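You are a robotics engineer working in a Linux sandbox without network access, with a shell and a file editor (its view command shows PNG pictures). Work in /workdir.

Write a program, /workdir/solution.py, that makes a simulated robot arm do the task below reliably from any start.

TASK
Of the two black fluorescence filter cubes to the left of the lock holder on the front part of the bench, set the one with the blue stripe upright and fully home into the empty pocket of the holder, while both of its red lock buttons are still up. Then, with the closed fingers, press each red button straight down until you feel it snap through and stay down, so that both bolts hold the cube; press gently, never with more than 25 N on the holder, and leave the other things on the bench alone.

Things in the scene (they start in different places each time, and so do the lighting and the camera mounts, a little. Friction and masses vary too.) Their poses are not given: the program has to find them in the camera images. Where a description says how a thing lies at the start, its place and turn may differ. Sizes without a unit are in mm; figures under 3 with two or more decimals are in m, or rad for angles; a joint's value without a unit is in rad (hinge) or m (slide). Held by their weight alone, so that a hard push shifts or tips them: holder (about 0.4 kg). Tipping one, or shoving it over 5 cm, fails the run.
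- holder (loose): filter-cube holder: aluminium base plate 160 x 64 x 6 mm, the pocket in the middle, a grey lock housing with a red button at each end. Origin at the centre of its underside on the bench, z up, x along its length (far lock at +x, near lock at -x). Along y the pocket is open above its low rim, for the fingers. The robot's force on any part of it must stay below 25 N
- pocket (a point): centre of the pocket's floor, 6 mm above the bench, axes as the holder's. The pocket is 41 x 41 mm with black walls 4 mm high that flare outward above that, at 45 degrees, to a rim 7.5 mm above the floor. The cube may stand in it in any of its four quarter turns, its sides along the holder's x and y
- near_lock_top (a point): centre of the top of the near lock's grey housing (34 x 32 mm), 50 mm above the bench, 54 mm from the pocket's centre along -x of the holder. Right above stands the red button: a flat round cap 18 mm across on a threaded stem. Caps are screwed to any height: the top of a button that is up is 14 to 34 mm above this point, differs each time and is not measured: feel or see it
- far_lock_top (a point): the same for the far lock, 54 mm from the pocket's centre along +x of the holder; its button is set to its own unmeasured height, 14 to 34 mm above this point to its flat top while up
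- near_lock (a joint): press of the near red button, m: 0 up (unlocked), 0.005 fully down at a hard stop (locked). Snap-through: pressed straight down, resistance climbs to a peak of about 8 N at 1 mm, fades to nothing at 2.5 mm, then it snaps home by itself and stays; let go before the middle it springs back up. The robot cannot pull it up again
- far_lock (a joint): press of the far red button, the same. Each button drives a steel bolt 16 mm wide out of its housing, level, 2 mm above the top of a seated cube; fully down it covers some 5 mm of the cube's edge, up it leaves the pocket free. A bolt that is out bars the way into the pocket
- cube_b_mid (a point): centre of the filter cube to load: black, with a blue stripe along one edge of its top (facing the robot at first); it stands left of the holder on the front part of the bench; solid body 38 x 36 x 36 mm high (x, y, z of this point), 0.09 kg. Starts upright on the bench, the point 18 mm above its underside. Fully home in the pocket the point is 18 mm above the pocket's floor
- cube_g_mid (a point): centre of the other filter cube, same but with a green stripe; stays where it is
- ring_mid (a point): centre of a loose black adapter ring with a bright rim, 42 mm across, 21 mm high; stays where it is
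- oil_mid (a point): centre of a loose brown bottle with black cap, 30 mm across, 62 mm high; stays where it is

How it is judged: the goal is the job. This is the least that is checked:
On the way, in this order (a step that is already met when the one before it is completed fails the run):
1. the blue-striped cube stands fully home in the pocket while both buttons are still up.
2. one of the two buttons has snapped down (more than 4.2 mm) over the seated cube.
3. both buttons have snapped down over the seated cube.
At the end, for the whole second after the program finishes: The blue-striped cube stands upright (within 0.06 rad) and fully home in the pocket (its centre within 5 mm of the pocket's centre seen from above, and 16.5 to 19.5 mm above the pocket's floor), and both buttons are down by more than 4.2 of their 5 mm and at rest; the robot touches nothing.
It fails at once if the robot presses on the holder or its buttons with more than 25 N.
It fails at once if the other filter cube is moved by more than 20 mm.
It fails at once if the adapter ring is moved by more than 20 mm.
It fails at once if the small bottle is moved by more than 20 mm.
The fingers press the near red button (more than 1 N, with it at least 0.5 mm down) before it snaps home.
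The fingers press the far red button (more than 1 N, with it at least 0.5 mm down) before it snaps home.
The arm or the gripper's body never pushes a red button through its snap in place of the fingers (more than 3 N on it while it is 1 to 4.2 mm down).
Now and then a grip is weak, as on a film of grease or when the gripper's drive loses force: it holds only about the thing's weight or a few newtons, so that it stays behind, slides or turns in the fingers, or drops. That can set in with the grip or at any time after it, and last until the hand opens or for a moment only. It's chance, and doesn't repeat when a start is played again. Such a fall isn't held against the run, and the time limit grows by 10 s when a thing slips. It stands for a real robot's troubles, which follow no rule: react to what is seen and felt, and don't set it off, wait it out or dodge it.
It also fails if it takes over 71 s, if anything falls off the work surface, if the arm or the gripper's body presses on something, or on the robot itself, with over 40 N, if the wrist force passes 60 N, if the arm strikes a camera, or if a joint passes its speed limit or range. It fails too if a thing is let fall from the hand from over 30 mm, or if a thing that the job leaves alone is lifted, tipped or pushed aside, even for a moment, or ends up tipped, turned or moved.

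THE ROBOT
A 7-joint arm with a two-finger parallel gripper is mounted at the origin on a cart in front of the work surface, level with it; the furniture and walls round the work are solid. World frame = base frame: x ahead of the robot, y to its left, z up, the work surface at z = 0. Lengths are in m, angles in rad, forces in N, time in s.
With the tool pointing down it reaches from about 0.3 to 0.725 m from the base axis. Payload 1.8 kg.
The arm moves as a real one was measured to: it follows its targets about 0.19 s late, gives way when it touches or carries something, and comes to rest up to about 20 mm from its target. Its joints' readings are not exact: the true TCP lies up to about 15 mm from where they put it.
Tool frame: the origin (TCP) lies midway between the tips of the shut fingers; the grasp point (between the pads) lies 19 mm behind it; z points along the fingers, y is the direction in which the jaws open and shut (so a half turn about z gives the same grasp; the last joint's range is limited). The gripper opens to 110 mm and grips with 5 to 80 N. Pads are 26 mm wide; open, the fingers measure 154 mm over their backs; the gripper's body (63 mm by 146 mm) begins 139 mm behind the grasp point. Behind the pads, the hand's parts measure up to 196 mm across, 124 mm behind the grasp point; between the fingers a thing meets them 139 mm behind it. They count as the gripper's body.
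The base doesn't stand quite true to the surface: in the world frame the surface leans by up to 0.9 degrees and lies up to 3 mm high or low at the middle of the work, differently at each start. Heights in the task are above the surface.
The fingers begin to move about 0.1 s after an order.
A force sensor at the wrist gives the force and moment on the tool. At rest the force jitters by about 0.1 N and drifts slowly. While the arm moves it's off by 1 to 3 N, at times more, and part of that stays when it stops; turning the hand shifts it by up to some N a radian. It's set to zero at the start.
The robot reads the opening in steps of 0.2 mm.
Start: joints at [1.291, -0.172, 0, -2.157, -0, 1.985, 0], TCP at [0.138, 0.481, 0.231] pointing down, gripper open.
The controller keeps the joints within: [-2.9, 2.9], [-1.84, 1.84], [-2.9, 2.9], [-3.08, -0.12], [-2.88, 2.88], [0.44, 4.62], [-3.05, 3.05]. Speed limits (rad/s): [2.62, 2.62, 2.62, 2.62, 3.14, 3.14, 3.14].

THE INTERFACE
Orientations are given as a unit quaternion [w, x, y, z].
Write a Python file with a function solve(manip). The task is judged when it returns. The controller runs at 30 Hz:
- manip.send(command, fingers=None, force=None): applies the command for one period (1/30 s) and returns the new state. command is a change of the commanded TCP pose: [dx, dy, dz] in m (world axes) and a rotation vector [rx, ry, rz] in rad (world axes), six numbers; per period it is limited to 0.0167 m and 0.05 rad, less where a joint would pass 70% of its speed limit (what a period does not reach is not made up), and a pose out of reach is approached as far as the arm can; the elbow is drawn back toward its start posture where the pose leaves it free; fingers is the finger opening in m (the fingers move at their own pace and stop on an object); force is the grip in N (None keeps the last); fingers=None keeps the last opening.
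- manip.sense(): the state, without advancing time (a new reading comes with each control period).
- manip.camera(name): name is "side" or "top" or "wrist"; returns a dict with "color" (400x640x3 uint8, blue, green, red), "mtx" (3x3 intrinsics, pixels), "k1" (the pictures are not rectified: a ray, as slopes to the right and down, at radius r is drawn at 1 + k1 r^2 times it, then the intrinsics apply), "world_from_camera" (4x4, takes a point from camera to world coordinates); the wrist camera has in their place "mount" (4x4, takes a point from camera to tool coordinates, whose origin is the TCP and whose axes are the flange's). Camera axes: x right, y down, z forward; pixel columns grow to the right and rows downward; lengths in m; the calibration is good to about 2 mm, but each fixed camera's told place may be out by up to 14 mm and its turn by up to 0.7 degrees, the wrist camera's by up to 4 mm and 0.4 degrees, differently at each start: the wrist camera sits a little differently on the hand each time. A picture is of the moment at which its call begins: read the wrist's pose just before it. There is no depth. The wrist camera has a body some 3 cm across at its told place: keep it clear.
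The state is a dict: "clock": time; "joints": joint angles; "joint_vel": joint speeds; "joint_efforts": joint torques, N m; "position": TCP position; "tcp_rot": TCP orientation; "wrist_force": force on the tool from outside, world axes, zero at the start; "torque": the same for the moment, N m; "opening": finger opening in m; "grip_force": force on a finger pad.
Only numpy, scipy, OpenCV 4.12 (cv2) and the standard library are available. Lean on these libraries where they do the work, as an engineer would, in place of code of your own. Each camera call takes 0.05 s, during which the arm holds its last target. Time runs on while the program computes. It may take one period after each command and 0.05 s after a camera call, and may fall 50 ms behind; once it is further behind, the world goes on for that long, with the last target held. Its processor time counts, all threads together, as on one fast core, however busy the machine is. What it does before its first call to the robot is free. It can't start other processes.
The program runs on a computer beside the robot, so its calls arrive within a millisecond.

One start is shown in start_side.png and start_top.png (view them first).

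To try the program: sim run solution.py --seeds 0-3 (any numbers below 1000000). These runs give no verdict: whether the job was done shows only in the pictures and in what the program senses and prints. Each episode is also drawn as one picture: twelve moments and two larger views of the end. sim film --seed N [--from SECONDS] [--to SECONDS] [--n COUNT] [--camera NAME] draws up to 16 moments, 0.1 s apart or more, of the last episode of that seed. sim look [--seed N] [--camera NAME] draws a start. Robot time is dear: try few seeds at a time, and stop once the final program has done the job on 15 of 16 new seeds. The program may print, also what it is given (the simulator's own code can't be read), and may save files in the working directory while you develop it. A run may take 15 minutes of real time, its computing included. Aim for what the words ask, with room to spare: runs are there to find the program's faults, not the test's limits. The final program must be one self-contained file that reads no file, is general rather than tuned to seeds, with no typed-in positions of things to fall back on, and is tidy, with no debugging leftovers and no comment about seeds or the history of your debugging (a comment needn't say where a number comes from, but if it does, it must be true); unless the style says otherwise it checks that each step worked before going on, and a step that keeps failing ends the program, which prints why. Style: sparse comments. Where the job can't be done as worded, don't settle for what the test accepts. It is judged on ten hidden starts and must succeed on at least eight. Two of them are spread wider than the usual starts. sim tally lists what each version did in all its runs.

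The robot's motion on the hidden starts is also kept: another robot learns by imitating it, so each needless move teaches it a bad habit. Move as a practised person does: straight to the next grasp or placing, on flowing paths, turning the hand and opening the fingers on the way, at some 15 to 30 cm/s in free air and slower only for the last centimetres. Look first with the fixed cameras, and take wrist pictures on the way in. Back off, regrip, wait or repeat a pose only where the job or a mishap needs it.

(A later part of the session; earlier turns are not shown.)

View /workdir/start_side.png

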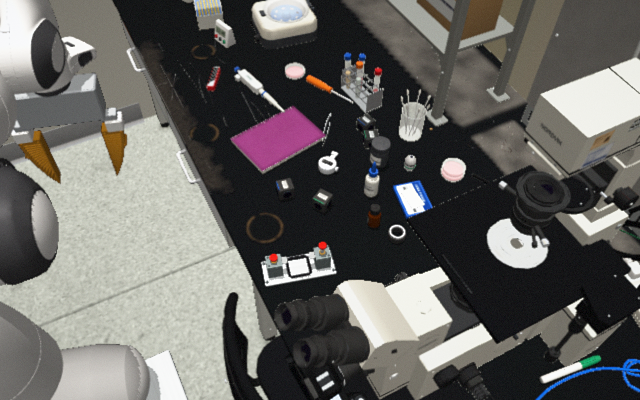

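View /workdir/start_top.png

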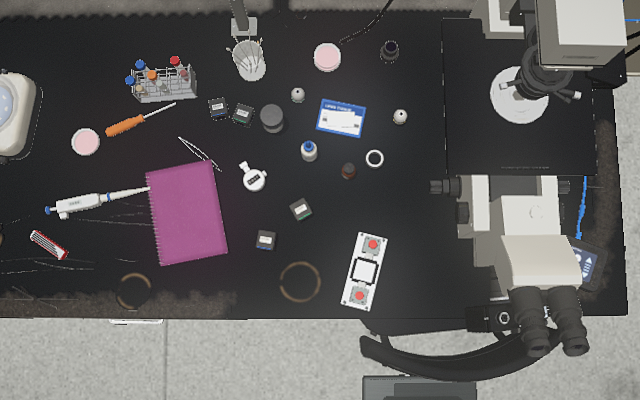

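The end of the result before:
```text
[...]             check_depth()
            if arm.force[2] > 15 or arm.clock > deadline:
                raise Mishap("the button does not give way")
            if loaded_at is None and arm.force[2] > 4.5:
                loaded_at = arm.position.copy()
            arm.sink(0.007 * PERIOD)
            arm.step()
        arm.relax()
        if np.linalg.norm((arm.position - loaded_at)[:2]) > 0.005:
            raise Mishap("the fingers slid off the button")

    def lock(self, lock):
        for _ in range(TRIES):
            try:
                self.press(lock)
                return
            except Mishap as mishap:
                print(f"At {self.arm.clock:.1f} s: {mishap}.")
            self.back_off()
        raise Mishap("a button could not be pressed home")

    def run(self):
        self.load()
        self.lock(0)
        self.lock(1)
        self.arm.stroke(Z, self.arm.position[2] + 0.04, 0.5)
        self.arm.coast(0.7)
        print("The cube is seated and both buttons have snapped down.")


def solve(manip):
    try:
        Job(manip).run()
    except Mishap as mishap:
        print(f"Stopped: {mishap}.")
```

```bash
cd /workdir && cat -n solution.py | sed -n 1,520p
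```

```bash
cd /workdir && cat -n solution.py | sed -n 520,1100p
```

```text
     1	"""Seat the blue-striped filter cube in the lock holder, then press both red lock buttons."""
     2	import cv2
     3	import numpy as np
     4	from scipy.spatial.transform import Rotation
     5	
     6	cv2.setNumThreads(1)
     7	
     8	PERIOD = 1 / 30
     9	UP = np.array([0.0, 0.0, 1.0])
    10	QUARTERS = np.arange(4) * np.pi / 2
    11	FLIP = Rotation.from_euler("x", np.pi)
    12	
    13	CUBE = np.array([0.038, 0.036, 0.036])
    14	LABEL = np.array([0.013, 0.0251])
    15	STRIPE_X, STRIPE_LENGTH = -0.0175, 0.029
    16	PLATE = np.array([0.160, 0.064, 0.006])
    17	LOCK_X = np.array([-0.054, 0.054])
    18	HOUSING = np.array([0.034, 0.032, 0.044])
    19	CAP_LOW, CAP_HIGH = 0.058, 0.078  # above the pocket's floor
    20	REACH = 0.76
    21	
    22	TIP_CORNER_X = 0.0105  # the fingertips' corner that the wrist camera sees, in the tool frame
    23	TIP_BLUR = 0.0016  # how much wider apart the tips look than they are
    24	OPEN = 0.056
    25	GRIP_FORCE = 30.0
    26	GRIP_DEPTH = 0.019  # fingertips below the cube's top
    27	CARRY_HEIGHT = 0.076  # cube's underside above the bench: clears the bottle and the housings
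    28	PRESS_LEAN = -0.2  # to the left, away from the microscope
    29	HOVER = 0.085
    30	SPEED, TURN_RATE = 0.19, 0.7  # means over a stroke
    31	TRIES = 5
    32	
    33	
    34	class Mishap(Exception):
    35	    """A step went wrong in a way that another try may mend."""
    36	
    37	
    38	def wrap(angle, period=2 * np.pi):
    39	    return (angle + period / 2) % period - period / 2
    40	
    41	
    42	def pose(position, rotation):
    43	    matrix = np.eye(4)
    44	    matrix[:3, :3], matrix[:3, 3] = rotation.as_matrix(), position
    45	    return matrix
    46	
    47	
    48	def flat_pose(position, yaw):
    49	    return pose(position, Rotation.from_euler("z", yaw))
    50	
    51	
    52	def transform(matrix, points):
    53	    return np.asarray(points) @ matrix[:3, :3].T + matrix[:3, 3]
    54	
    55	
    56	def heading(matrix):
    57	    return np.arctan2(matrix[1, 0], matrix[0, 0])
    58	
    59	
    60	def hand_rotation(angles):
    61	    return Rotation.from_euler("ZYX", angles) * FLIP
    62	
    63	
    64	def sample(image, pixels):
    65	    flat = pixels.reshape(len(pixels), -1, 2).astype(np.float32)
    66	    values = cv2.remap(image, flat, None, cv2.INTER_LINEAR, borderMode=cv2.BORDER_REPLICATE)
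    67	    return values.reshape(pixels.shape[:-1] + image.shape[2:])
    68	
    69	
    70	# ---------------------------------------------------------------- seeing
    71	
    72	class View:
    73	    """A picture with the pose of its camera."""
    74	
    75	    def __init__(self, shot, camera_pose):
    76	        self.color, self.mtx, self.k1, self.pose = shot["color"], shot["mtx"], shot["k1"], camera_pose
    77	        self.origin = camera_pose[:3, 3]
    78	
    79	    def project(self, points):
    80	        local = (points - self.origin) @ self.pose[:3, :3]
    81	        slopes = np.clip(local[..., :2] / np.maximum(local[..., 2:], 1e-3), -1.5, 1.5)
    82	        slopes = slopes * (1 + self.k1 * (slopes ** 2).sum(-1, keepdims=True))
    83	        return slopes * np.diag(self.mtx)[:2] + self.mtx[:2, 2]
    84	
    85	    def on_plane(self, pixels, z):
    86	        slopes = cv2.undistortPoints(np.float64(pixels).reshape(-1, 1, 2), self.mtx,
    87	                                     np.array([self.k1, 0, 0, 0])).reshape(-1, 2)
    88	        rays = np.c_[slopes, np.ones(len(slopes))] @ self.pose[:3, :3].T
    89	        return self.origin + rays * ((z - self.origin[2]) / rays[:, 2:])
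    90	
    91	    def shows(self, pixels, margin=3):
    92	        return ((pixels >= margin) & (pixels < np.array(self.color.shape[1::-1]) - margin)).all(-1)
    93	
    94	    def plan(self, centre, radius, step):
    95	        """The picture redrawn on the level plane through centre, and the points of its pixels."""
    96	        axis = np.arange(-radius, radius, step)
    97	        points = np.dstack([*np.meshgrid(axis, axis), np.zeros((len(axis),) * 2)]) + centre
    98	        return sample(self.color, self.project(points)).astype(np.float32), points
    99	
   100	    def blobs(self, low, high, min_area):
   101	        """Centroids and pixel boxes of the patches within an HSV range; the hue may wrap through red."""
   102	        hsv = cv2.cvtColor(self.color, cv2.COLOR_BGR2HSV)
   103	        hsv[..., 0] -= low[0] % 180
   104	        hsv[..., 0][hsv[..., 0] > 255 - low[0] % 180] -= 76
   105	        mask = cv2.inRange(hsv, (0, *low[1:]), (high[0] - low[0], *high[1:]))
   106	        _, _, stats, centroids = cv2.connectedComponentsWithStats(mask)
   107	        keep = 1 + np.flatnonzero(stats[1:, 4] >= min_area)
   108	        return centroids[keep], stats[keep]
   109	
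   110	    def red_blobs(self):
   111	        return self.blobs((-8, 105, 70), (7, 255, 255), 20)
   112	
   113	
   114	def is_finger(bgr):
   115	    blue, green, red = np.moveaxis(bgr.astype(np.float32), -1, 0)
   116	    return (red - blue > 20) & (blue < 0.62 * red) & (green > 0.5 * red)
   117	
   118	
   119	def blueness(bgr):
   120	    return bgr[..., 0] - np.maximum(bgr[..., 1], bgr[..., 2])
   121	
   122	
   123	def greenness(bgr):
   124	    return bgr[..., 1] - (bgr[..., 0] + 2 * bgr[..., 2]) / 3 - np.maximum(bgr[..., 0] - bgr[..., 1], 0)
   125	
   126	
   127	def find_cubes(view, centre, radius, tint=blueness):
   128	    """Poses of the cube tops near centre and within reach that show a white label and a stripe of the tint, best first."""
   129	    step = 0.001 if radius < 0.08 else 0.0015
   130	    plan, points = view.plan(centre, radius, step)
   131	    colour = cv2.GaussianBlur(tint(plan) / (plan.mean(2) + 30), (0, 0), 0.001 / step)
   132	    colour -= cv2.morphologyEx(np.maximum(colour, 0), cv2.MORPH_OPEN, np.ones((round(0.012 / step),) * 2))
   133	    count, labels, stats, _ = cv2.connectedComponentsWithStats(np.uint8(colour > 0.09))
   134	
   135	    def brightness(top, xs, ys):
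   136	        spots = transform(top, [(x / 1000, y / 1000, 0) for x in xs for y in ys])
   137	        return sample(view.color, view.project(spots)).mean() + 10
   138	
   139	    found = []
   140	    for k in range(1, count):
   141	        if not 30e-6 < stats[k, 4] * step ** 2 < 300e-6:
   142	            continue
   143	        stripe, weights = points[labels == k], colour[labels == k]
   144	        spread, axes = np.linalg.eigh(np.cov(stripe[:, :2].T, aweights=weights))
   145	        width, length = np.sqrt(12 * np.abs(spread))
   146	        if width > 0.009 or not 0.6 < length / STRIPE_LENGTH < 1.3:
   147	            continue
   148	        for x, y in (axes[:, 0], -axes[:, 0]):
   149	            top = flat_pose(np.average(stripe, 0, weights) - STRIPE_X * np.array([x, y, 0]), np.arctan2(y, x))
   150	            label = np.array([brightness(top, [-4, 4], ys) for ys in ([-9, -4], [4, 9])])
   151	            body = np.array([brightness(top, [end], [-9, 0, 9]) for end in (-11, 12)])
   152	            if label.min() > 1.15 * body.max() and label.mean() > 1.4 * body.mean():
   153	                found.append((label.mean() / body.mean() * weights.sum(), top))
   154	    return [top for _, top in sorted(found, key=lambda item: -item[0]) if np.hypot(*top[:2, 3]) < REACH]
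   155	
   156	
   157	def find_bare_faces(view, centre, radius):
   158	    """Poses of the plain grey squares near centre, such as a toppled cube shows from above, best first."""
   159	    step = 0.0015
   160	    plan, points = view.plan(centre, radius, step)
   161	    light = np.log(plan.mean(2) + 20)
   162	    rows, cols = np.mgrid[-20:21, -20:21] * step
   163	    yaws, scores = np.linspace(0, np.pi / 2, 12, endpoint=False), []
   164	    for yaw in yaws:
   165	        insides, outsides = [], []
   166	        for side in yaw + QUARTERS:
   167	            local = (cols + 1j * rows) * np.exp(-1j * side)
   168	            for bands, middle in ((insides, 0.0155), (outsides, 0.0215)):
   169	                band = (np.abs(local.imag) < 0.016) & (np.abs(local.real - middle) < 0.002)
   170	                bands.append(cv2.filter2D(light, -1, band / band.sum()))
   171	        nothing_white = cv2.dilate(light, np.ones((21, 21))) < np.minimum(np.max(insides, 0) + 0.45, np.log(220))
   172	        scores.append(np.min(np.subtract(insides, outsides), 0) * nothing_white)
   173	    best, turn = np.max(scores, 0), np.argmax(scores, 0)
   174	    peaks = (best > 0.08) & (best == cv2.dilate(best, np.ones((15, 15))))
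   175	    peaks &= np.hypot(points[..., 0], points[..., 1]) < REACH
   176	    return [flat_pose(points[peaks][k], yaws[turn[peaks][k]]) for k in np.argsort(-best[peaks])]
   177	
   178	
   179	def find_holder(view):
   180	    """Pose of the pocket's floor, from the two red caps with a bright plate under them."""
   181	    caps = view.on_plane(view.red_blobs()[0], PLATE[2] + (CAP_LOW + CAP_HIGH) / 2)
   182	    border = np.array([(x, y, 0) for x in np.linspace(-0.07, 0.07, 9) for y in (-0.028, 0.028)])
   183	    best, best_light = None, 90
   184	    for near in caps:
   185	        for far in caps:
   186	            span = far - near
   187	            if span[0] > 0 and abs(np.linalg.norm(span) - np.ptp(LOCK_X)) < 0.012:
   188	                guess = flat_pose(np.r_[(near + far)[:2] / 2, PLATE[2]], np.arctan2(span[1], span[0]))
   189	                light = sample(view.color, view.project(transform(guess, border))).min(-1).mean()
   190	                if light > best_light:
   191	                    best, best_light = guess, light
   192	    return best
   193	
   194	
   195	def rectangle(length, width, spacing, inset):
   196	    """Points along the sides of a rectangle, with their outward normals."""
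   197	    points, normals = [], []
   198	    for sign in (-1, 1):
   199	        for x in np.linspace(inset - length / 2, length / 2 - inset, int(length / spacing)):
   200	            points.append((x, sign * width / 2, 0))
   201	            normals.append((0, sign, 0))
   202	        for y in np.linspace(inset - width / 2, width / 2 - inset, int(width / spacing)):
   203	            points.append((sign * length / 2, y, 0))
   204	            normals.append((sign, 0, 0))
   205	    return np.array(points), np.array(normals, float)
   206	
   207	
   208	def behind_box(points, eye, low, high):
   209	    with np.errstate(divide="ignore", invalid="ignore"):
   210	        a, b = (low - points) / (eye - points), (high - points) / (eye - points)
   211	    return np.maximum(np.minimum(a, b).max(1), 0) < np.maximum(a, b).min(1)
   212	
   213	
   214	class Track:
   215	    """A thing's pose and its covariance (shift, then turn), refined by fitting its edges in pictures."""
   216	
   217	    def __init__(self, start, spread):
   218	        self.pose, self.cov = start, np.diag(np.square(spread))
   219	        self.eye = None
   220	        self.fixes = 0
   221	
   222	    @property
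   223	    def position(self):
   224	        return self.pose[:3, 3]
   225	
   226	    def loosen(self, shift, turn=0.0):
   227	        self.cov = self.cov + np.diag(np.square(np.r_[np.ones(3) * shift, np.ones(3) * turn]))
   228	
   229	    def locate(self, view, radius):
   230	        """The pose shifted in its own plane to where the bright outline best matches the picture."""
   231	        points, normals, _, outline = self.edges(view, self.pose)
   232	        half = np.ceil(np.abs(self.POINTS[:, :2]).max(0) * 1000).astype(int) + self.SURROUND + 1
   233	        template = np.zeros(2 * half[::-1] + 1, np.float32)
   234	        for depths in (np.arange(-3, 0), np.arange(2, self.SURROUND + 1)):
   235	            cells = points[outline, None, :2] * 1000 + normals[outline, None, :2] * depths[:, None] + half
   236	            np.add.at(template, tuple(np.rint(cells).astype(int).T[::-1]), -np.sign(depths)[:, None] / len(depths))
   237	        margin = round(radius * 1000)
   238	        grid = np.meshgrid(*(np.arange(-h - margin, h + margin + 1) / 1000 for h in half), 0.0)
   239	        plan = sample(view.color, view.project(transform(self.pose, np.dstack(grid))))
   240	        light = np.log(plan.mean(2, dtype=np.float32) + 20)
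   241	        score = cv2.matchTemplate(cv2.blur(np.where(is_finger(plan), np.percentile(light, 25), light), (3, 3)),
   242	                                  template, cv2.TM_CCORR)
   243	        shift = (np.array(cv2.minMaxLoc(score)[3]) - margin) / 1000
   244	        return self.pose @ flat_pose(np.r_[shift, 0], 0)
   245	
   246	    def follow(self, view, radius):
   247	        return view.shows(view.project(self.position), 20) and self.fit(view, self.locate(view, radius))
   248	
   249	    def fit(self, view, start):
   250	        """Iterated Kalman update from the edges found around a starting pose; False if they are not there."""
   251	        if self.eye is not None:
   252	            # The joint readings' error changes as the arm travels.
   253	            travel = np.linalg.norm(view.origin - self.eye)
   254	            self.loosen(np.array([0.012, 0.012, 0.006]) * travel + 0.0001, 0.02 * travel)
   255	        self.eye = view.origin
   256	        surprise = start[:3, 3] - self.position
   257	        cov = self.cov.copy()
   258	        if np.linalg.norm(surprise) > 0.003 and surprise @ np.linalg.solve(cov[:3, :3], surprise) > 16:
   259	            cov[:3, :3] += np.eye(3) * (surprise @ surprise)
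   260	        prior = np.zeros((7, 7))
   261	        prior[:6, :6] = np.linalg.inv(cov)
   262	        prior[6, 6] = 1 / 0.25 ** 2  # seventh unknown: how far bright edges bloom, in pixels
   263	        current, bloom = start.copy(), 0.0
   264	        for search in (4, 3):
   265	            points, normals, sigma, blooms = self.edges(view, current)
   266	            if len(points) < self.MIN_EDGES:
   267	                return False
   268	            world = transform(current, points)
   269	            pixels = view.project(world)
   270	            along = view.project(world + 1e-4 * np.cross(UP, normals) @ current[:3, :3].T) - pixels
   271	            across = along[:, ::-1] * [-1, 1] / np.linalg.norm(along, axis=1, keepdims=True)
   272	            offsets = np.arange(-search - 2, search + 2.1, 0.5)
   273	            profiles = sample(view.color, pixels[:, None] + offsets[:, None] * across[:, None]).astype(np.float32)
   274	            response = self.response(profiles, blooms)
   275	            peak = response[:, 4:-4].argmax(1) + 4
   276	            index = np.arange(len(peak))[:, None], peak[:, None] + np.arange(-4, 5)
   277	            weights = np.maximum(response[index] - 0.4 * response[index][:, 4:5], 0)
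   278	            found = pixels + across * ((weights * offsets[index[1]]).sum(1) / (weights.sum(1) + 1e-9))[:, None]
   279	            in_sight = view.shows(found, 5) & ~is_finger(profiles[index]).any(1)
   280	            good = in_sight & self.plausible(profiles[index], blooms) & (peak > 4) & (peak < len(offsets) - 5)
   281	            if good.sum() < self.MIN_EDGES:
   282	                return False
   283	            points, found, across, sigma, blooms = (a[good] for a in (points, found, across, sigma, blooms))
   284	            for scale in (search, search / 2, 1.0, 0.7):
   285	                world = transform(current, points)
   286	                pixels = view.project(world)
   287	                slope = ((view.project(world[:, None] + 1e-5 * np.eye(3)) - pixels[:, None])
   288	                         * across[:, None]).sum(2) / 1e-5
   289	                jacobian = np.c_[slope, np.cross(world - current[:3, 3], slope), blooms]
   290	                residual = ((found - pixels) * across).sum(1) - bloom * blooms
   291	                weight = 1 / sigma ** 2 / (1 + (residual / scale) ** 2) ** 2
   292	                drift = np.r_[current[:3, 3] - self.position,
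   293	                              Rotation.from_matrix(current[:3, :3] @ self.pose[:3, :3].T).as_rotvec(), bloom]
   294	                information = prior + jacobian.T @ (jacobian * weight[:, None])
   295	                change = np.linalg.solve(information, jacobian.T @ (weight * residual) - prior @ drift)
   296	                current[:3, 3] += change[:3]
   297	                current[:3, :3] = Rotation.from_rotvec(change[3:6]).as_matrix() @ current[:3, :3]
   298	                bloom += change[6]
   299	        agreeing = np.abs(residual) < 0.6 + sigma / 2
   300	        if agreeing.sum() < max(self.MIN_EDGES, 0.55 * in_sight.sum()):
   301	            return False
   302	        self.pose, self.cov = current, np.linalg.inv(information)[:6, :6]
   303	        self.fixes += 1
   304	        return True
   305	
   306	    def response(self, profiles, blooms):
   307	        return -np.gradient(cv2.blur(profiles.mean(2), (3, 1)), axis=1)
   308	
   309	
   310	class Cube(Track):
   311	    """Origin at the centre of the top, the stripe toward -x."""
   312	
   313	    MIN_EDGES, SURROUND = 18, 5
   314	    POINTS, NORMALS = rectangle(*LABEL, 0.0025, 0.002)
   315	    STRIPE = np.array([(STRIPE_X, y, 0) for y in np.linspace(-0.4, 0.4, 10) * STRIPE_LENGTH])
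   316	
   317	    def edges(self, view, current):
   318	        points = np.r_[self.POINTS, self.STRIPE]
   319	        normals = np.r_[self.NORMALS, np.tile([-1.0, 0, 0], (len(self.STRIPE), 1))]
   320	        return points, normals, np.full(len(points), 0.5), np.arange(len(points)) < len(self.POINTS)
   321	
   322	    def response(self, profiles, blooms):
   323	        return np.where(blooms[:, None], super().response(profiles, blooms), blueness(profiles))
   324	
   325	    def plausible(self, profiles, blooms):
   326	        grey = profiles.mean(2)
   327	        return np.where(blooms, grey[:, 0] > 1.25 * grey[:, -1] + 5, blueness(profiles[:, 4]) > 12)
   328	
   329	    def acquire(self, view):
   330	        """A fix; the first one goes by the stripe's colour."""
   331	        if self.fixes and self.follow(view, 0.01):
   332	            return True
   333	        return (view.shows(view.project(self.position), 20)
   334	                and any(self.fit(view, guess) for guess in find_cubes(view, self.position, 0.07)[:2]))
   335	
   336	
   337	class ToppledCube(Track):
   338	    """Origin at the centre of whichever face is up."""
   339	
   340	    MIN_EDGES, SURROUND = 18, 5
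   341	    SIDE = CUBE.mean()
   342	    POINTS, NORMALS = rectangle(SIDE, SIDE, 0.003, 0.003)
   343	
   344	    def __init__(self, start, spread):
   345	        super().__init__(start, spread)
   346	        self.label_turn, self.unseen = None, set(QUARTERS)
   347	
   348	    def edges(self, view, current):
   349	        return self.POINTS, self.NORMALS, np.full(len(self.POINTS), 1.0), np.ones(len(self.POINTS), bool)
   350	
   351	    def plausible(self, profiles, blooms):
   352	        grey = profiles.mean(2)
   353	        return grey[:, 0] > 1.1 * grey[:, -1] + 3
   354	
   355	    def acquire(self, view):
   356	        """A fix, and a look at the side faces in sight for the one with the label."""
   357	        if not self.follow(view, 0.012):
   358	            return False
   359	        for turn in QUARTERS:
   360	            axes = self.pose @ flat_pose(-UP * self.SIDE / 2, turn)
   361	            eye = transform(np.linalg.inv(axes), view.origin) - [self.SIDE / 2, 0, 0]
   362	            if eye[0] > 0.14 * np.linalg.norm(eye):
   363	                self.unseen.discard(turn)
   364	                spots = [(self.SIDE / 2, y, 0) for y in (-0.004, 0, 0.004, -0.0155, 0.0155)]
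   365	                grey = sample(view.color, view.project(transform(axes, spots))).mean(1)
   366	                if grey[:3].mean() > 1.4 * grey[3:].mean() + 8:
   367	                    self.label_turn = turn
   368	        return True
   369	
   370	
   371	class Holder(Track):
   372	    """Origin at the centre of the pocket's floor."""
   373	
   374	    MIN_EDGES, SURROUND = 14, 10
   375	    POINTS, NORMALS = rectangle(*PLATE[:2], 0.0035, 0.003)
   376	
   377	    def __init__(self, start, spread):
   378	        super().__init__(start, spread)
   379	        self.cap_sums = np.zeros((2, 2))
   380	
   381	    def edges(self, view, current):
   382	        eye = transform(np.linalg.inv(current), view.origin)
   383	        visible = np.ones(len(self.POINTS), bool)
   384	        for x in LOCK_X:
   385	            for half, top in ((HOUSING[:2] / 2 + 0.003, HOUSING[2] + 0.002), (np.full(2, 0.011), CAP_HIGH)):
   386	                visible &= ~behind_box(self.POINTS, eye, np.r_[[x, 0] - half, 0], np.r_[[x, 0] + half, top])
   387	        # Where a side face of the plate shows, the edge found may be its top or its foot.
   388	        sight = eye - self.POINTS
   389	        face = np.maximum((sight * self.NORMALS).sum(1), 0) / (sight ** 2).sum(1) * PLATE[2] * view.mtx[0, 0]
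   390	        points = self.POINTS - np.outer(face > 0, UP) * PLATE[2] / 2
   391	        return points[visible], self.NORMALS[visible], (0.8 + 3 * face)[visible], np.ones(visible.sum(), bool)
   392	
   393	    def plausible(self, profiles, blooms):
   394	        grey = profiles.mean(2)
   395	        return grey[:, 0] > 1.4 * grey[:, -1] + 15
   396	
   397	    def measure_caps(self, view):
   398	        """Collect the caps' heights from where they are seen along their stems."""
   399	        centroids, boxes = view.red_blobs()
   400	        for lock, x in enumerate(LOCK_X):
   401	            ends = transform(self.pose, [(x, 0, CAP_LOW), (x, 0, CAP_HIGH)])
   402	            low, high = view.project(ends)
   403	            radius = 0.009 * view.mtx[0, 0] / ((ends[0] - view.origin) @ view.pose[:3, 2])
   404	            length = np.linalg.norm(high - low)
   405	            for centroid, box in zip(centroids, boxes):
   406	                share = (centroid - low) @ (high - low) / length ** 2
   407	                whole = box[4] > 0.8 * np.pi * radius ** 2 and view.shows(centroid, radius + 3)
   408	                if whole and -0.6 < share < 1.3 and np.linalg.norm(low + share * (high - low) - centroid) < 3:
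   409	                    self.cap_sums[lock] += np.array([share, 1]) * length ** 2
   410	
   411	    def cap(self, lock):
   412	        """Top of a red cap; as high as it can be until it has been seen from the side."""
   413	        total, weight = self.cap_sums[lock]
   414	        height = CAP_LOW + total / weight * (CAP_HIGH - CAP_LOW) + 0.002 if weight > 60 else CAP_HIGH
   415	        return transform(self.pose, (LOCK_X[lock], 0, np.clip(height, CAP_LOW, CAP_HIGH)))
   416	
   417	
   418	def mount_correction(view, opening):
   419	    """Shift of the wrist camera that puts the open fingertips where they are known to be."""
   420	    tips = []
   421	    for side in (-1, 1):
   422	        u, v = view.project(np.array([TIP_CORNER_X, side * opening / 2, 0])).round().astype(int)
   423	        window = cv2.GaussianBlur(view.color[v - 16:v + 20, u - 16:u + 17], (3, 3), 0)
   424	        saturation = cv2.cvtColor(window, cv2.COLOR_BGR2HSV)[..., 1]
   425	        _, labels, stats, _ = cv2.connectedComponentsWithStats(cv2.threshold(saturation, 0, 1, cv2.THRESH_OTSU)[1])
   426	        mask = labels == 1 + stats[1:, 4].argmax()
   427	        rows, cols = np.nonzero(mask)
   428	        if rows.min() == 0:
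   429	            return np.zeros(3)
   430	        near_tip = cols[rows < rows.min() + 6]
   431	        tips.append((u - 16 + (near_tip.max() if side < 0 else near_tip.min()), v - 16 + rows.min()))
   432	    seen = view.on_plane(tips, 0)
   433	    scale = (opening + TIP_BLUR) / np.ptp(seen[:, 1])
   434	    shift = np.array([TIP_CORNER_X, 0, 0]) - view.origin - scale * (seen.mean(0) - view.origin)
   435	    return np.clip(shift, -0.007, 0.007)
   436	
   437	
   438	# ---------------------------------------------------------------- moving
   439	
   440	LINKS = [(0, 0.333, 0), (0, 0, -1), (0, 0.316, 1), (0.0825, 0, 1), (-0.0825, 0.384, -1), (0, 0, 1), (0.088, 0, 1)]
   441	FLANGE = 0.107
   442	# Servo stiffness and joint friction, fitted to a logged motion in free air.
   443	FLANGE_STIFFNESS = np.repeat([576.0, 23.0], 3)
   444	JOINT_STIFFNESS = np.array([50.0, 38.0, 63.0, 32.0, 44.0, 32.0, 13.0])
   445	JOINT_FRICTION = np.array([0.7, 1.7, 0.6, 1.27, 1.08, 0.93, 0.78])
   446	JOINT_STEP = 0.58 * PERIOD * np.array([2.62, 2.62, 2.62, 2.62, 3.14, 3.14, 3.14])
   447	LAG = 0.135
   448	
   449	XY, Z, TURN, ACROSS = [0, 1], [2], [3, 4, 5], [0, 1, 3, 4]
   450	
   451	
   452	def jacobians(joints, tcp):
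   453	    """Jacobians of the TCP and of the flange."""
   454	    frame, axes, origins = np.eye(4), [], []
   455	    for (a, d, twist), angle in zip(LINKS, joints):
   456	        ct, st, c, s = 1 - abs(twist), twist, np.cos(angle), np.sin(angle)
   457	        frame = frame @ [[c, -s, 0, a], [s * ct, c * ct, -st, -d * st], [s * st, c * st, ct, d * ct], [0, 0, 0, 1]]
   458	        axes.append(frame[:3, 2])
   459	        origins.append(frame[:3, 3])
   460	    return [np.c_[np.cross(axes, point - origins), axes].T for point in (tcp, origins[-1] + FLANGE * axes[-1])]
   461	
   462	
   463	def difference(a, b):
   464	    return np.r_[a[:3] - b[:3], (hand_rotation(a[3:]) * hand_rotation(b[3:]).inv()).as_rotvec()]
   465	
   466	
   467	class Arm:
   468	    """Follows a sum of overlapping smooth strokes in (x, y, z, yaw, pitch, roll)."""
   469	
   470	    def __init__(self, manip):
   471	        self.manip, self.state = manip, manip.sense()
   472	        self.sent_position, self.sent_rotation = self.position.copy(), self.rotation
   473	        self.base, self.strokes = self.actual, []
   474	        self.trim = np.zeros(6)
   475	        self.opening = None
   476	        self.forces = [self.state["wrist_force"]] * 8
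   477	        self.force_zero = np.zeros(3)
   478	        self.stepped_at = self.shot_at = self.relaxed_at = self.clock
   479	        self.mount_shift = np.zeros(3)
   480	
   481	    @property
   482	    def clock(self):
   483	        return self.state["clock"]
   484	
   485	    @property
   486	    def position(self):
   487	        return np.asarray(self.state["position"])
   488	
   489	    @property
   490	    def rotation(self):
   491	        return Rotation.from_quat(self.state["tcp_rot"], scalar_first=True)
   492	
   493	    @property
   494	    def pose(self):
   495	        return pose(self.position, self.rotation)
   496	
   497	    @property
   498	    def actual(self):
   499	        return np.r_[self.position, (self.rotation * FLIP.inv()).as_euler("ZYX")]
   500	
   501	    @property
   502	    def force(self):
   503	        return self.state["wrist_force"] - self.force_zero
   504	
   505	    @property
   506	    def goal(self):
   507	        return self.base + sum(stroke[2] for stroke in self.strokes)
   508	
   509	    def reference(self, time):
   510	        total = self.base.copy()
   511	        for start, duration, change, bow in self.strokes:
   512	            done = (1 - np.cos(np.pi * min(max((time - start) / duration, 0), 1))) / 2
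   513	            total += done * change + 2 * done * (1 - done) * bow
   514	        return total
   515	
   516	    def velocity(self, time):
   517	        return difference(self.reference(time + 0.01), self.reference(time - 0.01)) / 0.02
   518	
   519	    def stroke(self, axes, target, duration, delay=0.0, via=None):
   520	        """Bring the goal's axes to target; via is the control point of a curved path."""
```

```text
   520	        """Bring the goal's axes to target; via is the control point of a curved path."""
   521	        change, bow = np.zeros(6), np.zeros(6)
   522	        change[axes] = target - self.goal[axes]
   523	        if via is not None:
   524	            bow[axes] = via - target + change[axes] / 2
   525	        self.strokes.append((self.clock + delay, duration, change, bow))
   526	
   527	    def sink(self, distance):
   528	        self.stroke(Z, self.goal[2] - distance, 0.13, delay=0.07)
   529	
   530	    def brake(self):
   531	        """Drop what is planned and slow down along the way."""
   532	        now = self.reference(self.clock)
   533	        change = (now - self.reference(self.clock - 0.02)) / 0.02 / np.pi
   534	        self.base, self.strokes = now - change / 2, [(self.clock - 0.25, 0.5, change, np.zeros(6))]
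   535	
   536	    def relax(self):
   537	        """Drop what is planned and stop pushing."""
   538	        self.base, self.strokes = self.actual, []
   539	        self.relaxed_at = self.clock
   540	
   541	    def zero_force(self):
   542	        self.force_zero = np.median(self.forces, axis=0)
   543	
   544	    def meets(self, expected):
   545	        """Whether the sinking hand touches something. Until a touch is expected, the sensor's drift is zeroed."""
   546	        if expected:
   547	            return self.force[2] > 2.5
   548	        self.zero_force()
   549	        return self.force[2] > 6 or self.position[2] - self.reference(self.clock - LAG)[2] > 0.009
   550	
   551	    def step(self, lead=0.0):
   552	        """One control period: the reference, plus feedback, plus what it takes to overcome joint friction."""
   553	        self.state = self.manip.sense()
   554	        now = self.clock
   555	        while self.strokes and sum(self.strokes[0][:2]) < now - 2 * LAG:
   556	            self.base = self.base + self.strokes.pop(0)[2]
   557	        tcp, flange = jacobians(self.state["joints"], self.position)
   558	        error = difference(self.reference(now - LAG), self.actual)
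   559	        if np.linalg.norm(self.force) < 2.5:
   560	            limit = np.repeat([0.035, 0.15], 3)
   561	            self.trim = np.clip(self.trim + error * min(now - self.stepped_at, 0.1), -limit, limit)
   562	        self.stepped_at = now
   563	        speeds = np.asarray(self.state["joint_vel"])
   564	        inverse = np.linalg.pinv(tcp)
   565	        wanted = speeds + inverse @ (self.velocity(now) + 3 * error - tcp @ speeds)
   566	        acceleration = (self.velocity(now + 0.08) - self.velocity(now)) / 0.08
   567	        stiffness = flange.T * FLANGE_STIFFNESS @ flange + np.diag(JOINT_STIFFNESS)
   568	        push = (self.trim + 0.8 * error + 0.08 * (self.velocity(now - LAG) - tcp @ speeds) + 0.004 * acceleration
   569	                + tcp @ np.linalg.solve(stiffness, 0.9 * JOINT_FRICTION * np.tanh(wanted / 0.015)))
   570	        target = self.reference(now + PERIOD + 0.04 + lead)
   571	        shift = target[:3] + push[:3] - self.sent_position
   572	        turn = (Rotation.from_rotvec(push[3:]) * hand_rotation(target[3:]) * self.sent_rotation.inv()).as_rotvec()
   573	        # Keep within what the controller takes in one period, so that none of the command is lost.
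   574	        share = 1 / max(1, np.linalg.norm(shift) / 0.0165, np.linalg.norm(turn) / 0.049,
   575	                        np.abs(inverse @ np.r_[shift, turn] / JOINT_STEP).max())
   576	        self.sent_position += share * shift
   577	        self.sent_rotation = Rotation.from_rotvec(share * turn) * self.sent_rotation
   578	        self.state = self.manip.send(share * np.r_[shift, turn], fingers=self.opening, force=GRIP_FORCE)
   579	        self.forces = self.forces[1:] + [self.state["wrist_force"]]
   580	
   581	    def look(self):
   582	        """One period of motion, then a wrist picture."""
   583	        self.step(lead=0.025)
   584	        shot = self.manip.camera("wrist")
   585	        self.shot_at = self.clock
   586	        mount = np.array(shot["mount"])
   587	        mount[:3, 3] += self.mount_shift
   588	        return View(shot, self.pose @ mount)
   589	
   590	    def advance(self, on_view=None):
   591	        if on_view and self.clock - self.shot_at > 0.28:
   592	            on_view(self.look())
   593	        else:
   594	            self.step()
   595	        if np.linalg.norm(self.force) > 12 and self.clock > self.relaxed_at + 0.3:
   596	            raise Mishap("the hand ran into something")
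   597	
   598	    def coast(self, duration):
   599	        end = self.clock + duration
   600	        while self.clock < end:
   601	            self.step()
   602	
   603	
   604	# ---------------------------------------------------------------- the job
   605	
   606	class Job:
   607	    def __init__(self, manip):
   608	        self.arm = Arm(manip)
   609	        shot = manip.camera("top")
   610	        top = View(shot, np.array(shot["world_from_camera"]))
   611	        start = find_holder(top)
   612	        if start is None:
   613	            raise Mishap("the holder is not to be seen")
   614	        holder = Holder(start, [0.005, 0.005, 0.001, 0.002, 0.002, 0.05])
   615	        holder.follow(top, 0.005)
   616	        self.holder = Holder(holder.pose.copy(), [0.02, 0.02, 0.01, 0.012, 0.012, 0.02])
   617	
   618	        centre = np.r_[holder.position[:2] + [0, 0.18], CUBE[2]]
   619	        blue, green = (find_cubes(top, centre, 0.32, tint) for tint in (blueness, greenness))
   620	        if not blue:
   621	            raise Mishap("no blue-striped cube is to be seen on the front of the bench")
   622	        self.cube = Cube(blue[0].copy(), [0.02, 0.02, 0.008, 0.012, 0.012, 0.2])
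   623	        self.top_cube, self.top_holder = blue[0][:3, 3], holder.position
   624	        bottles = top.on_plane(top.blobs((2, 130, 35), (14, 255, 170), 8)[0], 0.04)
   625	        self.neighbours = [(c[:2, 3], 0.025, CUBE[2]) for c in green[:1]] + [(b[:2], 0.018, 0.062) for b in bottles]
   626	
   627	        # The further out the pocket, the more the hand leans back from the microscope's overhanging stage.
   628	        self.lean = -np.interp(holder.position[0], [0.51, 0.62], [0, 0.38])
   629	        self.grip = self.width = None
   630	        self.slipped = False
   631	
   632	        shot = manip.camera("wrist")
   633	        self.arm.mount_shift = mount_correction(View(shot, np.array(shot["mount"])), self.arm.state["opening"])
   634	        self.arm.state = manip.sense()
   635	
   636	    def see_holder(self, view):
   637	        sight = view.origin - self.holder.position
   638	        if np.linalg.norm(sight[:2]) < 0.9 * sight[2] and self.holder.follow(view, 0.014):
   639	            self.holder.measure_caps(view)
   640	
   641	    def see_cube(self, view):
   642	        if self.cube.acquire(view) and not self.holder.fixes:
   643	            # The top camera is off by nearly the same for both things.
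   644	            self.holder.pose[:3, 3] = self.top_holder + self.cube.position - self.top_cube
   645	            self.holder.cov[:3, :3] = self.cube.cov[:3, :3] + np.eye(3) * 0.004 ** 2
   646	        if self.cube.fixes > 1:
   647	            self.see_holder(view)
   648	
   649	    def see_load(self, view):
   650	        """Follow the holder, and the cube's place between the fingers."""
   651	        self.see_holder(view)
   652	        hand = self.arm.pose
   653	        expected = hand @ self.grip
   654	        held = Cube(expected.copy(), [0.002, 0.002, 0.0001, 0.001, 0.001, 0.02])
   655	        seen = held.fit(view, expected)
   656	        if not seen or np.linalg.norm(held.position - expected[:3, 3]) > 0.001:
   657	            held = Cube(expected.copy(), [0.003, 0.003, 0.008, 0.02, 0.02, 0.05])
   658	            held.cov[3:, 3:] += np.outer(hand[:3, 1], hand[:3, 1]) * 0.2 ** 2
   659	            seen = held.follow(view, 0.015)
   660	            self.slipped = True
   661	        if seen:
   662	            self.grip = np.linalg.inv(hand) @ held.pose
   663	
   664	    def steering(self, see, aim):
   665	        """A picture handler that blends the newly seen goal into the motion under way."""
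   666	        def on_view(view):
   667	            see(view)
   668	            target = aim()
   669	            change = target - self.arm.goal
   670	            duration = 0.25 + np.linalg.norm(change[XY]) / 0.08 + np.abs(change[TURN]).max() / 0.6
   671	            self.arm.stroke(ACROSS, target[ACROSS], duration)
   672	        return on_view
   673	
   674	    def lower(self, aim, gates, see, until, creep=0.0, slow_zone=0.0):
   675	        """Go down toward aim(), passing each gate (height above it, sideways tolerance) only when lined up."""
   676	        arm, started, waited, speed = self.arm, self.arm.clock, 0.0, 0.0
   677	        on_view = self.steering(see, aim)
   678	        while not until():
   679	            target, before = aim(), arm.clock
   680	            if before - started > 7:
   681	                raise Mishap("the hand did not get down to its goal")
   682	            height = arm.goal[2] - target[2]
   683	            off = np.linalg.norm(target[XY] - arm.position[:2]) - 0.001 * waited
   684	            floor = max((h for h, tolerance in gates if off > tolerance and height > h - 0.001), default=None)
   685	            room = max(height - (slow_zone if floor is None else floor), 0)
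   686	            wanted = max(min(np.sqrt(0.5 * room), 10 * room, 0.15), creep * (floor is None))
   687	            waited += PERIOD * (wanted < 0.01)
   688	            if arm.position[2] - target[2] > 0.01:
   689	                arm.advance(on_view)
   690	            else:
   691	                arm.step()
   692	            elapsed = arm.clock - before
   693	            speed = min(wanted, speed + 0.6 * elapsed)
   694	            arm.sink(speed * elapsed)
   695	
   696	    def crowding(self, turn):
   697	        """How far the fingers would fall short of a safe gap to the cube's neighbours."""
   698	        shift = (self.holder.position - self.top_holder)[:2]
   699	        things = [(place + shift, radius, height) for place, radius, height in self.neighbours]
   700	        things += [(transform(self.holder.pose, (x, 0, 0))[:2], 0.022, 0.05) for x in LOCK_X]
   701	        axes, total = flat_pose(np.zeros(3), heading(self.cube.pose) + turn)[:2, :2], 0.0
   702	        for place, radius, height in things:
   703	            local = np.abs((place - self.cube.position[:2]) @ axes)
   704	            finger = [0.014, OPEN / 2 + 0.25 * (height - 0.005)]
   705	            total += max(0.014 + radius - np.linalg.norm(np.maximum(local - finger, 0)), 0)
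   706	        return total
   707	
   708	    def grasp_yaw(self, turn):
   709	        """The hand's heading for a quarter turn of the cube, within the last joint's range."""
   710	        bearing = np.arctan2(self.cube.position[1], self.cube.position[0])
   711	        return bearing + wrap(heading(self.cube.pose) + turn - bearing)
   712	
   713	    def grasp_turn(self):
   714	        """Of the cube's quarter turns, the one with room for the fingers and the least turning."""
   715	        def cost(turn):
   716	            yaw = self.grasp_yaw(turn)
   717	            turning = 0.45 * abs(yaw - self.arm.goal[3]) + abs(yaw - heading(self.holder.pose))
   718	            return turning + 300 * self.crowding(turn) + 20 * (abs(yaw - 0.35) > 1.9)
   719	
   720	        return min(QUARTERS, key=cost)
   721	
   722	    def grasp_pose(self, turn, lean):
   723	        angles = [self.grasp_yaw(turn), lean, 0]
   724	        # The middle of the gripped part of the pads goes over the cube's centre.
   725	        return np.r_[self.cube.position + GRIP_DEPTH / 2 * (hand_rotation(angles).apply(UP) - UP), angles]
   726	
   727	    def approach(self, turn, lean):
   728	        """Move in over the cube, taking wrist pictures on the way."""
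   729	        arm, target = self.arm, self.grasp_pose(turn, lean)
   730	        on_view = self.steering(self.see_cube, lambda: self.grasp_pose(turn, lean))
   731	        duration = max(np.linalg.norm(target[:3] + HOVER * UP - arm.goal[:3]) / SPEED,
   732	                       np.abs(target[TURN] - arm.goal[TURN]).max() / TURN_RATE, 0.5)
   733	        arm.opening = OPEN
   734	        arm.stroke(XY, target[XY], duration)
   735	        arm.stroke(Z, target[2] + HOVER, duration)
   736	        arm.stroke(TURN, target[TURN], duration * 0.9)
   737	        end = arm.clock + duration
   738	        while arm.clock < end - min(0.15 * duration, 0.35) or self.cube.fixes < 2:
   739	            if arm.clock > end + 1:
   740	                raise Mishap("the wrist camera does not find the cube")
   741	            arm.advance(on_view if np.linalg.norm(target[XY] - arm.position[:2]) < 0.33 else None)
   742	
   743	    def pick(self, turn, lean):
   744	        arm = self.arm
   745	        self.approach(turn, lean)
   746	
   747	        def aim():
   748	            return self.grasp_pose(turn, lean)
   749	
   750	        def arrived():
   751	            if arm.meets(expected=False):
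   752	                raise Mishap("a finger landed on something")
   753	            error = aim()[:3] - arm.position
   754	            return error[2] > -0.004 and np.linalg.norm(error[:2]) < 0.004
   755	
   756	        self.lower(aim, [(0.06, 0.015), (0.028, 0.004)], self.see_cube, arrived)
   757	        arm.stroke(Z, aim()[2], 0.15)
   758	        arm.opening = 0.0
   759	        deadline = arm.clock + 0.6
   760	        while arm.clock < deadline and arm.state["grip_force"] < 0.8 * GRIP_FORCE:
   761	            arm.step()
   762	        view = arm.look()
   763	        self.width = arm.state["opening"]
   764	        if not 0.030 < self.width < 0.041:
   765	            raise Mishap("the fingers did not close on the cube's faces")
   766	        self.cube.cov[:3, :3] += np.outer(arm.pose[:3, 1], arm.pose[:3, 1]) * 0.003 ** 2
   767	        self.cube.loosen([0.001, 0.001, 0], [0, 0, 0.05])
   768	        self.cube.follow(view, 0.008)
   769	        self.grip, self.slipped = np.linalg.inv(arm.pose) @ self.cube.pose, False
   770	
   771	    def holding(self):
   772	        return self.grip is not None and self.arm.state["opening"] > self.width - 0.006
   773	
   774	    def check_grip(self):
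   775	        if not self.holding():
   776	            raise Mishap("the cube slipped out of the fingers")
   777	
   778	    def release(self):
   779	        arm = self.arm
   780	        self.grip = None
   781	        arm.relax()
   782	        arm.opening = OPEN - 0.004
   783	        deadline = arm.clock + 0.6
   784	        while arm.state["opening"] < self.width + 0.008 and arm.clock < deadline:
   785	            arm.step()
   786	
   787	    def place(self):
   788	        arm = self.arm
   789	
   790	        def held(angles):
   791	            return pose(np.zeros(3), hand_rotation(angles)) @ self.grip
   792	
   793	        def aim():
   794	            yaw = heading(self.holder.pose)
   795	            upright = flat_pose(np.zeros(3), yaw)[:3, :3].T @ held([yaw, self.lean, 0])[:3, 2]
   796	            tilt = np.arctan2(upright[0], upright[2])
   797	            pitch = self.lean - np.clip(tilt, -0.4, 0.4) * (abs(tilt) > 0.05)
   798	            angles = [yaw - wrap(heading(held([yaw, pitch, 0])) - yaw, np.pi / 2), pitch, 0]
   799	            return np.r_[self.holder.position - transform(held(angles), -CUBE[2] * UP), angles]
   800	
   801	        target, on_view = aim(), self.steering(self.see_load, aim)
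   802	        local = transform(np.linalg.inv(self.holder.pose), self.cube.position)
   803	        distance = np.linalg.norm(target[XY] - arm.goal[XY])
   804	        duration = max(distance / SPEED + 0.2, 3.3 * distance ** 0.5, abs(target[3] - arm.goal[3]) / TURN_RATE, 0.3)
   805	        # Come in from the holder's open side rather than over a button.
   806	        via = target[XY] + self.holder.pose[:2, 1] * np.clip(local[1], -0.1, 0.1)
   807	        in_pocket = distance < 0.006 and np.abs(target[TURN] - arm.goal[TURN]).max() < 0.15
   808	        arm.stroke(Z, target[2] + (0.016 if in_pocket else CARRY_HEIGHT - PLATE[2]), 0.7)
   809	        arm.stroke(XY, target[XY], duration, delay=0.4, via=via)
   810	        arm.stroke(TURN, target[TURN], duration * 0.85, delay=0.4)
   811	        end = arm.clock + 0.4 + duration
   812	        while arm.clock < end - 0.1:
   813	            self.check_grip()
   814	            arm.advance(on_view)
   815	
   816	        def height():
   817	            return arm.position[2] - aim()[2]
   818	
   819	        def touched():
   820	            self.check_grip()
   821	            return arm.meets(expected=height() < 0.011) or height() < -0.008
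   822	
   823	        slow_zone = 0.014 if self.slipped else 0.006
   824	        self.lower(aim, [(0.05, 0.003), (0.012, 0.0012)], self.see_load, touched, 0.014, slow_zone)
   825	        if height() > 0.016:
   826	            raise Mishap("the cube caught on a lock")
   827	        deadline = arm.clock + 1.5
   828	        while arm.clock < deadline and height() > -0.008 and (arm.force[2] < 4.5 or height() > 0.0025):
   829	            # On the pocket's flare, give way to the side it pushes to.
   830	            arm.stroke(XY, arm.goal[XY] + np.clip(arm.force[:2], -3, 3) * 0.001 * PERIOD, 0.13)
   831	            arm.sink(0.007 * PERIOD * (arm.force[2] < 5.5) * (arm.position[2] - arm.goal[2] < 0.006))
   832	            arm.step()
   833	            self.check_grip()
   834	        if height() > (0.012 if self.slipped else 0.005):
   835	            self.slipped = True
   836	            raise Mishap("the cube stopped short of the pocket's floor")
   837	        self.cube = Cube(arm.pose @ self.grip, [0.004, 0.004, 0.002, 0.05, 0.05, 0.1])
   838	        self.release()
   839	        arm.stroke(Z, self.holder.cap(0)[2] + 0.014, 0.65)
   840	        arm.coast(0.1)
   841	        if not self.seated():
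   842	            raise Mishap("the cube is not fully home")
   843	
   844	    def seated(self):
   845	        view = self.arm.look()
   846	        self.see_holder(view)
   847	        if not self.cube.follow(view, 0.01):
   848	            return False
   849	        local = np.linalg.inv(self.holder.pose) @ self.cube.pose
   850	        return (np.abs(local[:2, 3]).max() < 0.004 and local[2, 3] < CUBE[2] + 0.004
   851	                and abs(wrap(heading(local), np.pi / 2)) < 0.13 and local[2, 2] > np.cos(0.08))
   852	
   853	    def back_off(self):
   854	        arm = self.arm
   855	        if np.linalg.norm(arm.force) > 4:
   856	            arm.relax()
   857	        else:
   858	            arm.brake()
   859	        clear = max(self.holder.position[2] + CAP_HIGH + 0.02, arm.goal[2] + 0.01)
   860	        duration = 0.35 + (clear - arm.goal[2]) / 0.16
   861	        arm.stroke(Z, clear, duration)
   862	        arm.coast(duration)
   863	        self.holder.loosen([0.002, 0.002, 0], [0, 0, 0.02])
   864	
   865	    def over_holder(self, point):
   866	        return (np.abs(transform(np.linalg.inv(self.holder.pose), point)[:2]) < PLATE[:2] / 2 + 0.012).all()
   867	
   868	    def find_cube_again(self):
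   869	        """Look for the cube from here, then from higher up, where a toppled one is sought too."""
   870	        arm = self.arm
   871	        near = np.r_[arm.position[:2], self.holder.position[2] - PLATE[2] + CUBE[2]]
   872	        for higher in (False, True):
   873	            if higher:
   874	                arm.stroke(Z, near[2] + 0.16, 0.9)
   875	                ahead = np.array([np.cos(arm.goal[3]), np.sin(arm.goal[3])])
   876	                arm.stroke(XY, near[:2] - 0.07 * ahead + [0, 0.03], 0.9)
   877	                arm.coast(1.1)
   878	            view = arm.look()
   879	            for guess in find_cubes(view, near, 0.2):
   880	                height, tilt = (0.008, 0.15) if self.over_holder(guess[:3, 3]) else (0.003, 0.015)
   881	                self.cube = Cube(guess, [0.015, 0.015, height, tilt, tilt, 0.2])
   882	                if self.cube.acquire(view):
   883	                    return
   884	        for guess in find_bare_faces(view, near, 0.2):
   885	            self.cube = ToppledCube(guess, [0.005, 0.005, 0.003, 0.015, 0.015, 0.1])
   886	            in_the_open = guess[1, 3] > self.holder.position[1] - 0.03 and not self.over_holder(guess[:3, 3])
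   887	            if in_the_open and self.cube.acquire(view):
   888	                return
   889	        raise Mishap("the cube is lost from sight")
   890	
   891	    def stand_up(self):
   892	        """Take the toppled cube back to where it first stood and tip it over on to its base."""
   893	        arm, cube = self.arm, self.cube
   894	        while cube.label_turn is None:
   895	            turn = min(cube.unseen or QUARTERS, key=lambda t: abs(self.grasp_yaw(t) - arm.goal[3]))
   896	            if len(cube.unseen) > 1:
   897	                self.approach(turn, 0.0)
   898	                cube.unseen.discard(turn)
   899	            else:
   900	                cube.label_turn = turn
   901	        turn = cube.label_turn
   902	        # Where the fingers have no room for that grasp, it is first only moved into the open.
   903	        tipping = self.crowding(turn) < 0.008
   904	        self.pick(turn if tipping else self.grasp_turn(), 0.15 * tipping)
   905	
   906	        spot = self.top_cube + self.holder.position - self.top_holder
   907	        angles = np.array([np.arctan2(spot[1], spot[0]) - 1.2, -0.9 * tipping, 0])
   908	        duration = max(np.linalg.norm(spot[:2] - arm.goal[XY]) / SPEED,
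   909	                       np.abs(angles - arm.goal[TURN]).sum() / TURN_RATE, 0.6)
   910	        arm.stroke(Z, arm.goal[2] + CARRY_HEIGHT + 0.01, 0.7)
   911	        arm.stroke(XY, spot[:2], duration, delay=0.5)
   912	        arm.stroke(TURN, angles, duration, delay=0.5)
   913	        end = arm.clock + duration + 0.6
   914	        while arm.clock < end:
   915	            self.check_grip()
   916	            arm.advance()
   917	        rest = np.r_[spot - UP * (0.011 if tipping else GRIP_DEPTH), angles]
   918	
   919	        def touched():
   920	            self.check_grip()
   921	            return arm.meets(expected=arm.position[2] < rest[2] + 0.008) or arm.position[2] < rest[2] - 0.012
   922	
   923	        self.lower(lambda: rest, [(0.04, 0.005)], lambda view: None, touched, 0.02, 0.012)
   924	        if arm.position[2] > rest[2] + 0.02:
   925	            raise Mishap("something is in the way of setting the cube down")
   926	        self.release()
   927	        arm.opening = OPEN + 0.006
   928	        arm.coast(0.3)
   929	        arm.stroke(Z, arm.goal[2] + HOVER, 0.7)
   930	        arm.stroke(TURN, [heading(self.holder.pose), 0, 0], 2.0, delay=0.4)
   931	        arm.coast(2.4)
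   932	
   933	    def load(self):
   934	        for _ in range(TRIES):
   935	            try:
   936	                if isinstance(self.cube, ToppledCube):
   937	                    self.stand_up()
   938	                else:
   939	                    if self.grip is None:
   940	                        self.pick(self.grasp_turn(), self.lean)
   941	                    self.place()
   942	                    return
   943	            except Mishap as mishap:
   944	                print(f"At {self.arm.clock:.1f} s: {mishap}.")
   945	                if not self.holding():
   946	                    self.grip, self.arm.opening = None, OPEN
   947	                elif isinstance(self.cube, ToppledCube):
   948	                    raise
   949	                self.back_off()
   950	            if self.grip is None:
   951	                self.find_cube_again()
   952	                self.arm.step()
   953	            else:
   954	                self.cube.pose = self.arm.pose @ self.grip
   955	        raise Mishap("the cube could not be seated")
   956	
   957	    def press(self, lock):
   958	        arm = self.arm
   959	
   960	        def aim():
   961	            return np.r_[self.holder.cap(lock), arm.goal[3], 0, PRESS_LEAN]
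   962	
   963	        target, on_view = aim(), self.steering(self.see_holder, aim)
   964	        clear = max(target[2] + 0.014, arm.position[2] + 0.014)
   965	        to_rise = clear - arm.reference(arm.clock)[2]
   966	        delay = to_rise / 0.15
   967	        duration = 0.45 + np.linalg.norm(target[XY] - arm.goal[XY]) / 0.25
   968	        arm.stroke(Z, clear, 0.3 + delay)
   969	        arm.stroke(XY, target[XY], duration, delay=delay)
   970	        arm.stroke(TURN, target[TURN], duration + delay / 3, delay=delay * 2 / 3)
   971	        end = arm.clock + delay + duration
   972	        while arm.clock < end - 0.1:
   973	            if arm.position[2] > self.holder.position[2] + HOUSING[2] + 0.006:
   974	                arm.opening = 0.0
   975	            arm.advance(on_view)
   976	
   977	        def check_depth():
   978	            if arm.position[2] < self.holder.position[2] + CAP_LOW - 0.013:
   979	                raise Mishap("the fingers missed the button")
   980	
   981	        def touched():
   982	            check_depth()
   983	            return arm.meets(expected=arm.position[2] < aim()[2] + 0.008)
   984	
   985	        self.lower(aim, [(0.008, 0.0025)], self.see_holder, touched, 0.02, 0.004)
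   986	        # The snap: the force builds up, then the button runs away under the fingers.
   987	        loaded_at, deadline = None, arm.clock + 3.5
   988	        while loaded_at is None or loaded_at[2] - arm.position[2] < 0.0033:
   989	            check_depth()
   990	            if arm.force[2] > 15 or arm.clock > deadline:
   991	                raise Mishap("the button does not give way")
   992	            if loaded_at is None and arm.force[2] > 4.5:
   993	                loaded_at = arm.position.copy()
   994	            arm.sink(0.007 * PERIOD)
   995	            arm.step()
   996	        arm.relax()
   997	        if np.linalg.norm((arm.position - loaded_at)[:2]) > 0.005:
   998	            raise Mishap("the fingers slid off the button")
   999	
  1000	    def lock(self, lock):
  1001	        for _ in range(TRIES):
  1002	            try:
  1003	                self.press(lock)
  1004	                return
  1005	            except Mishap as mishap:
  1006	                print(f"At {self.arm.clock:.1f} s: {mishap}.")
  1007	            self.back_off()
  1008	        raise Mishap("a button could not be pressed home")
  1009	
  1010	    def run(self):
  1011	        self.load()
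  1012	        self.lock(0)
  1013	        self.lock(1)
  1014	        self.arm.stroke(Z, self.arm.position[2] + 0.04, 0.5)
  1015	        self.arm.coast(0.7)
  1016	        print("The cube is seated and both buttons have snapped down.")
  1017	
  1018	
  1019	def solve(manip):
  1020	    try:
  1021	        Job(manip).run()
  1022	    except Mishap as mishap:
  1023	        print(f"Stopped: {mishap}.")
```

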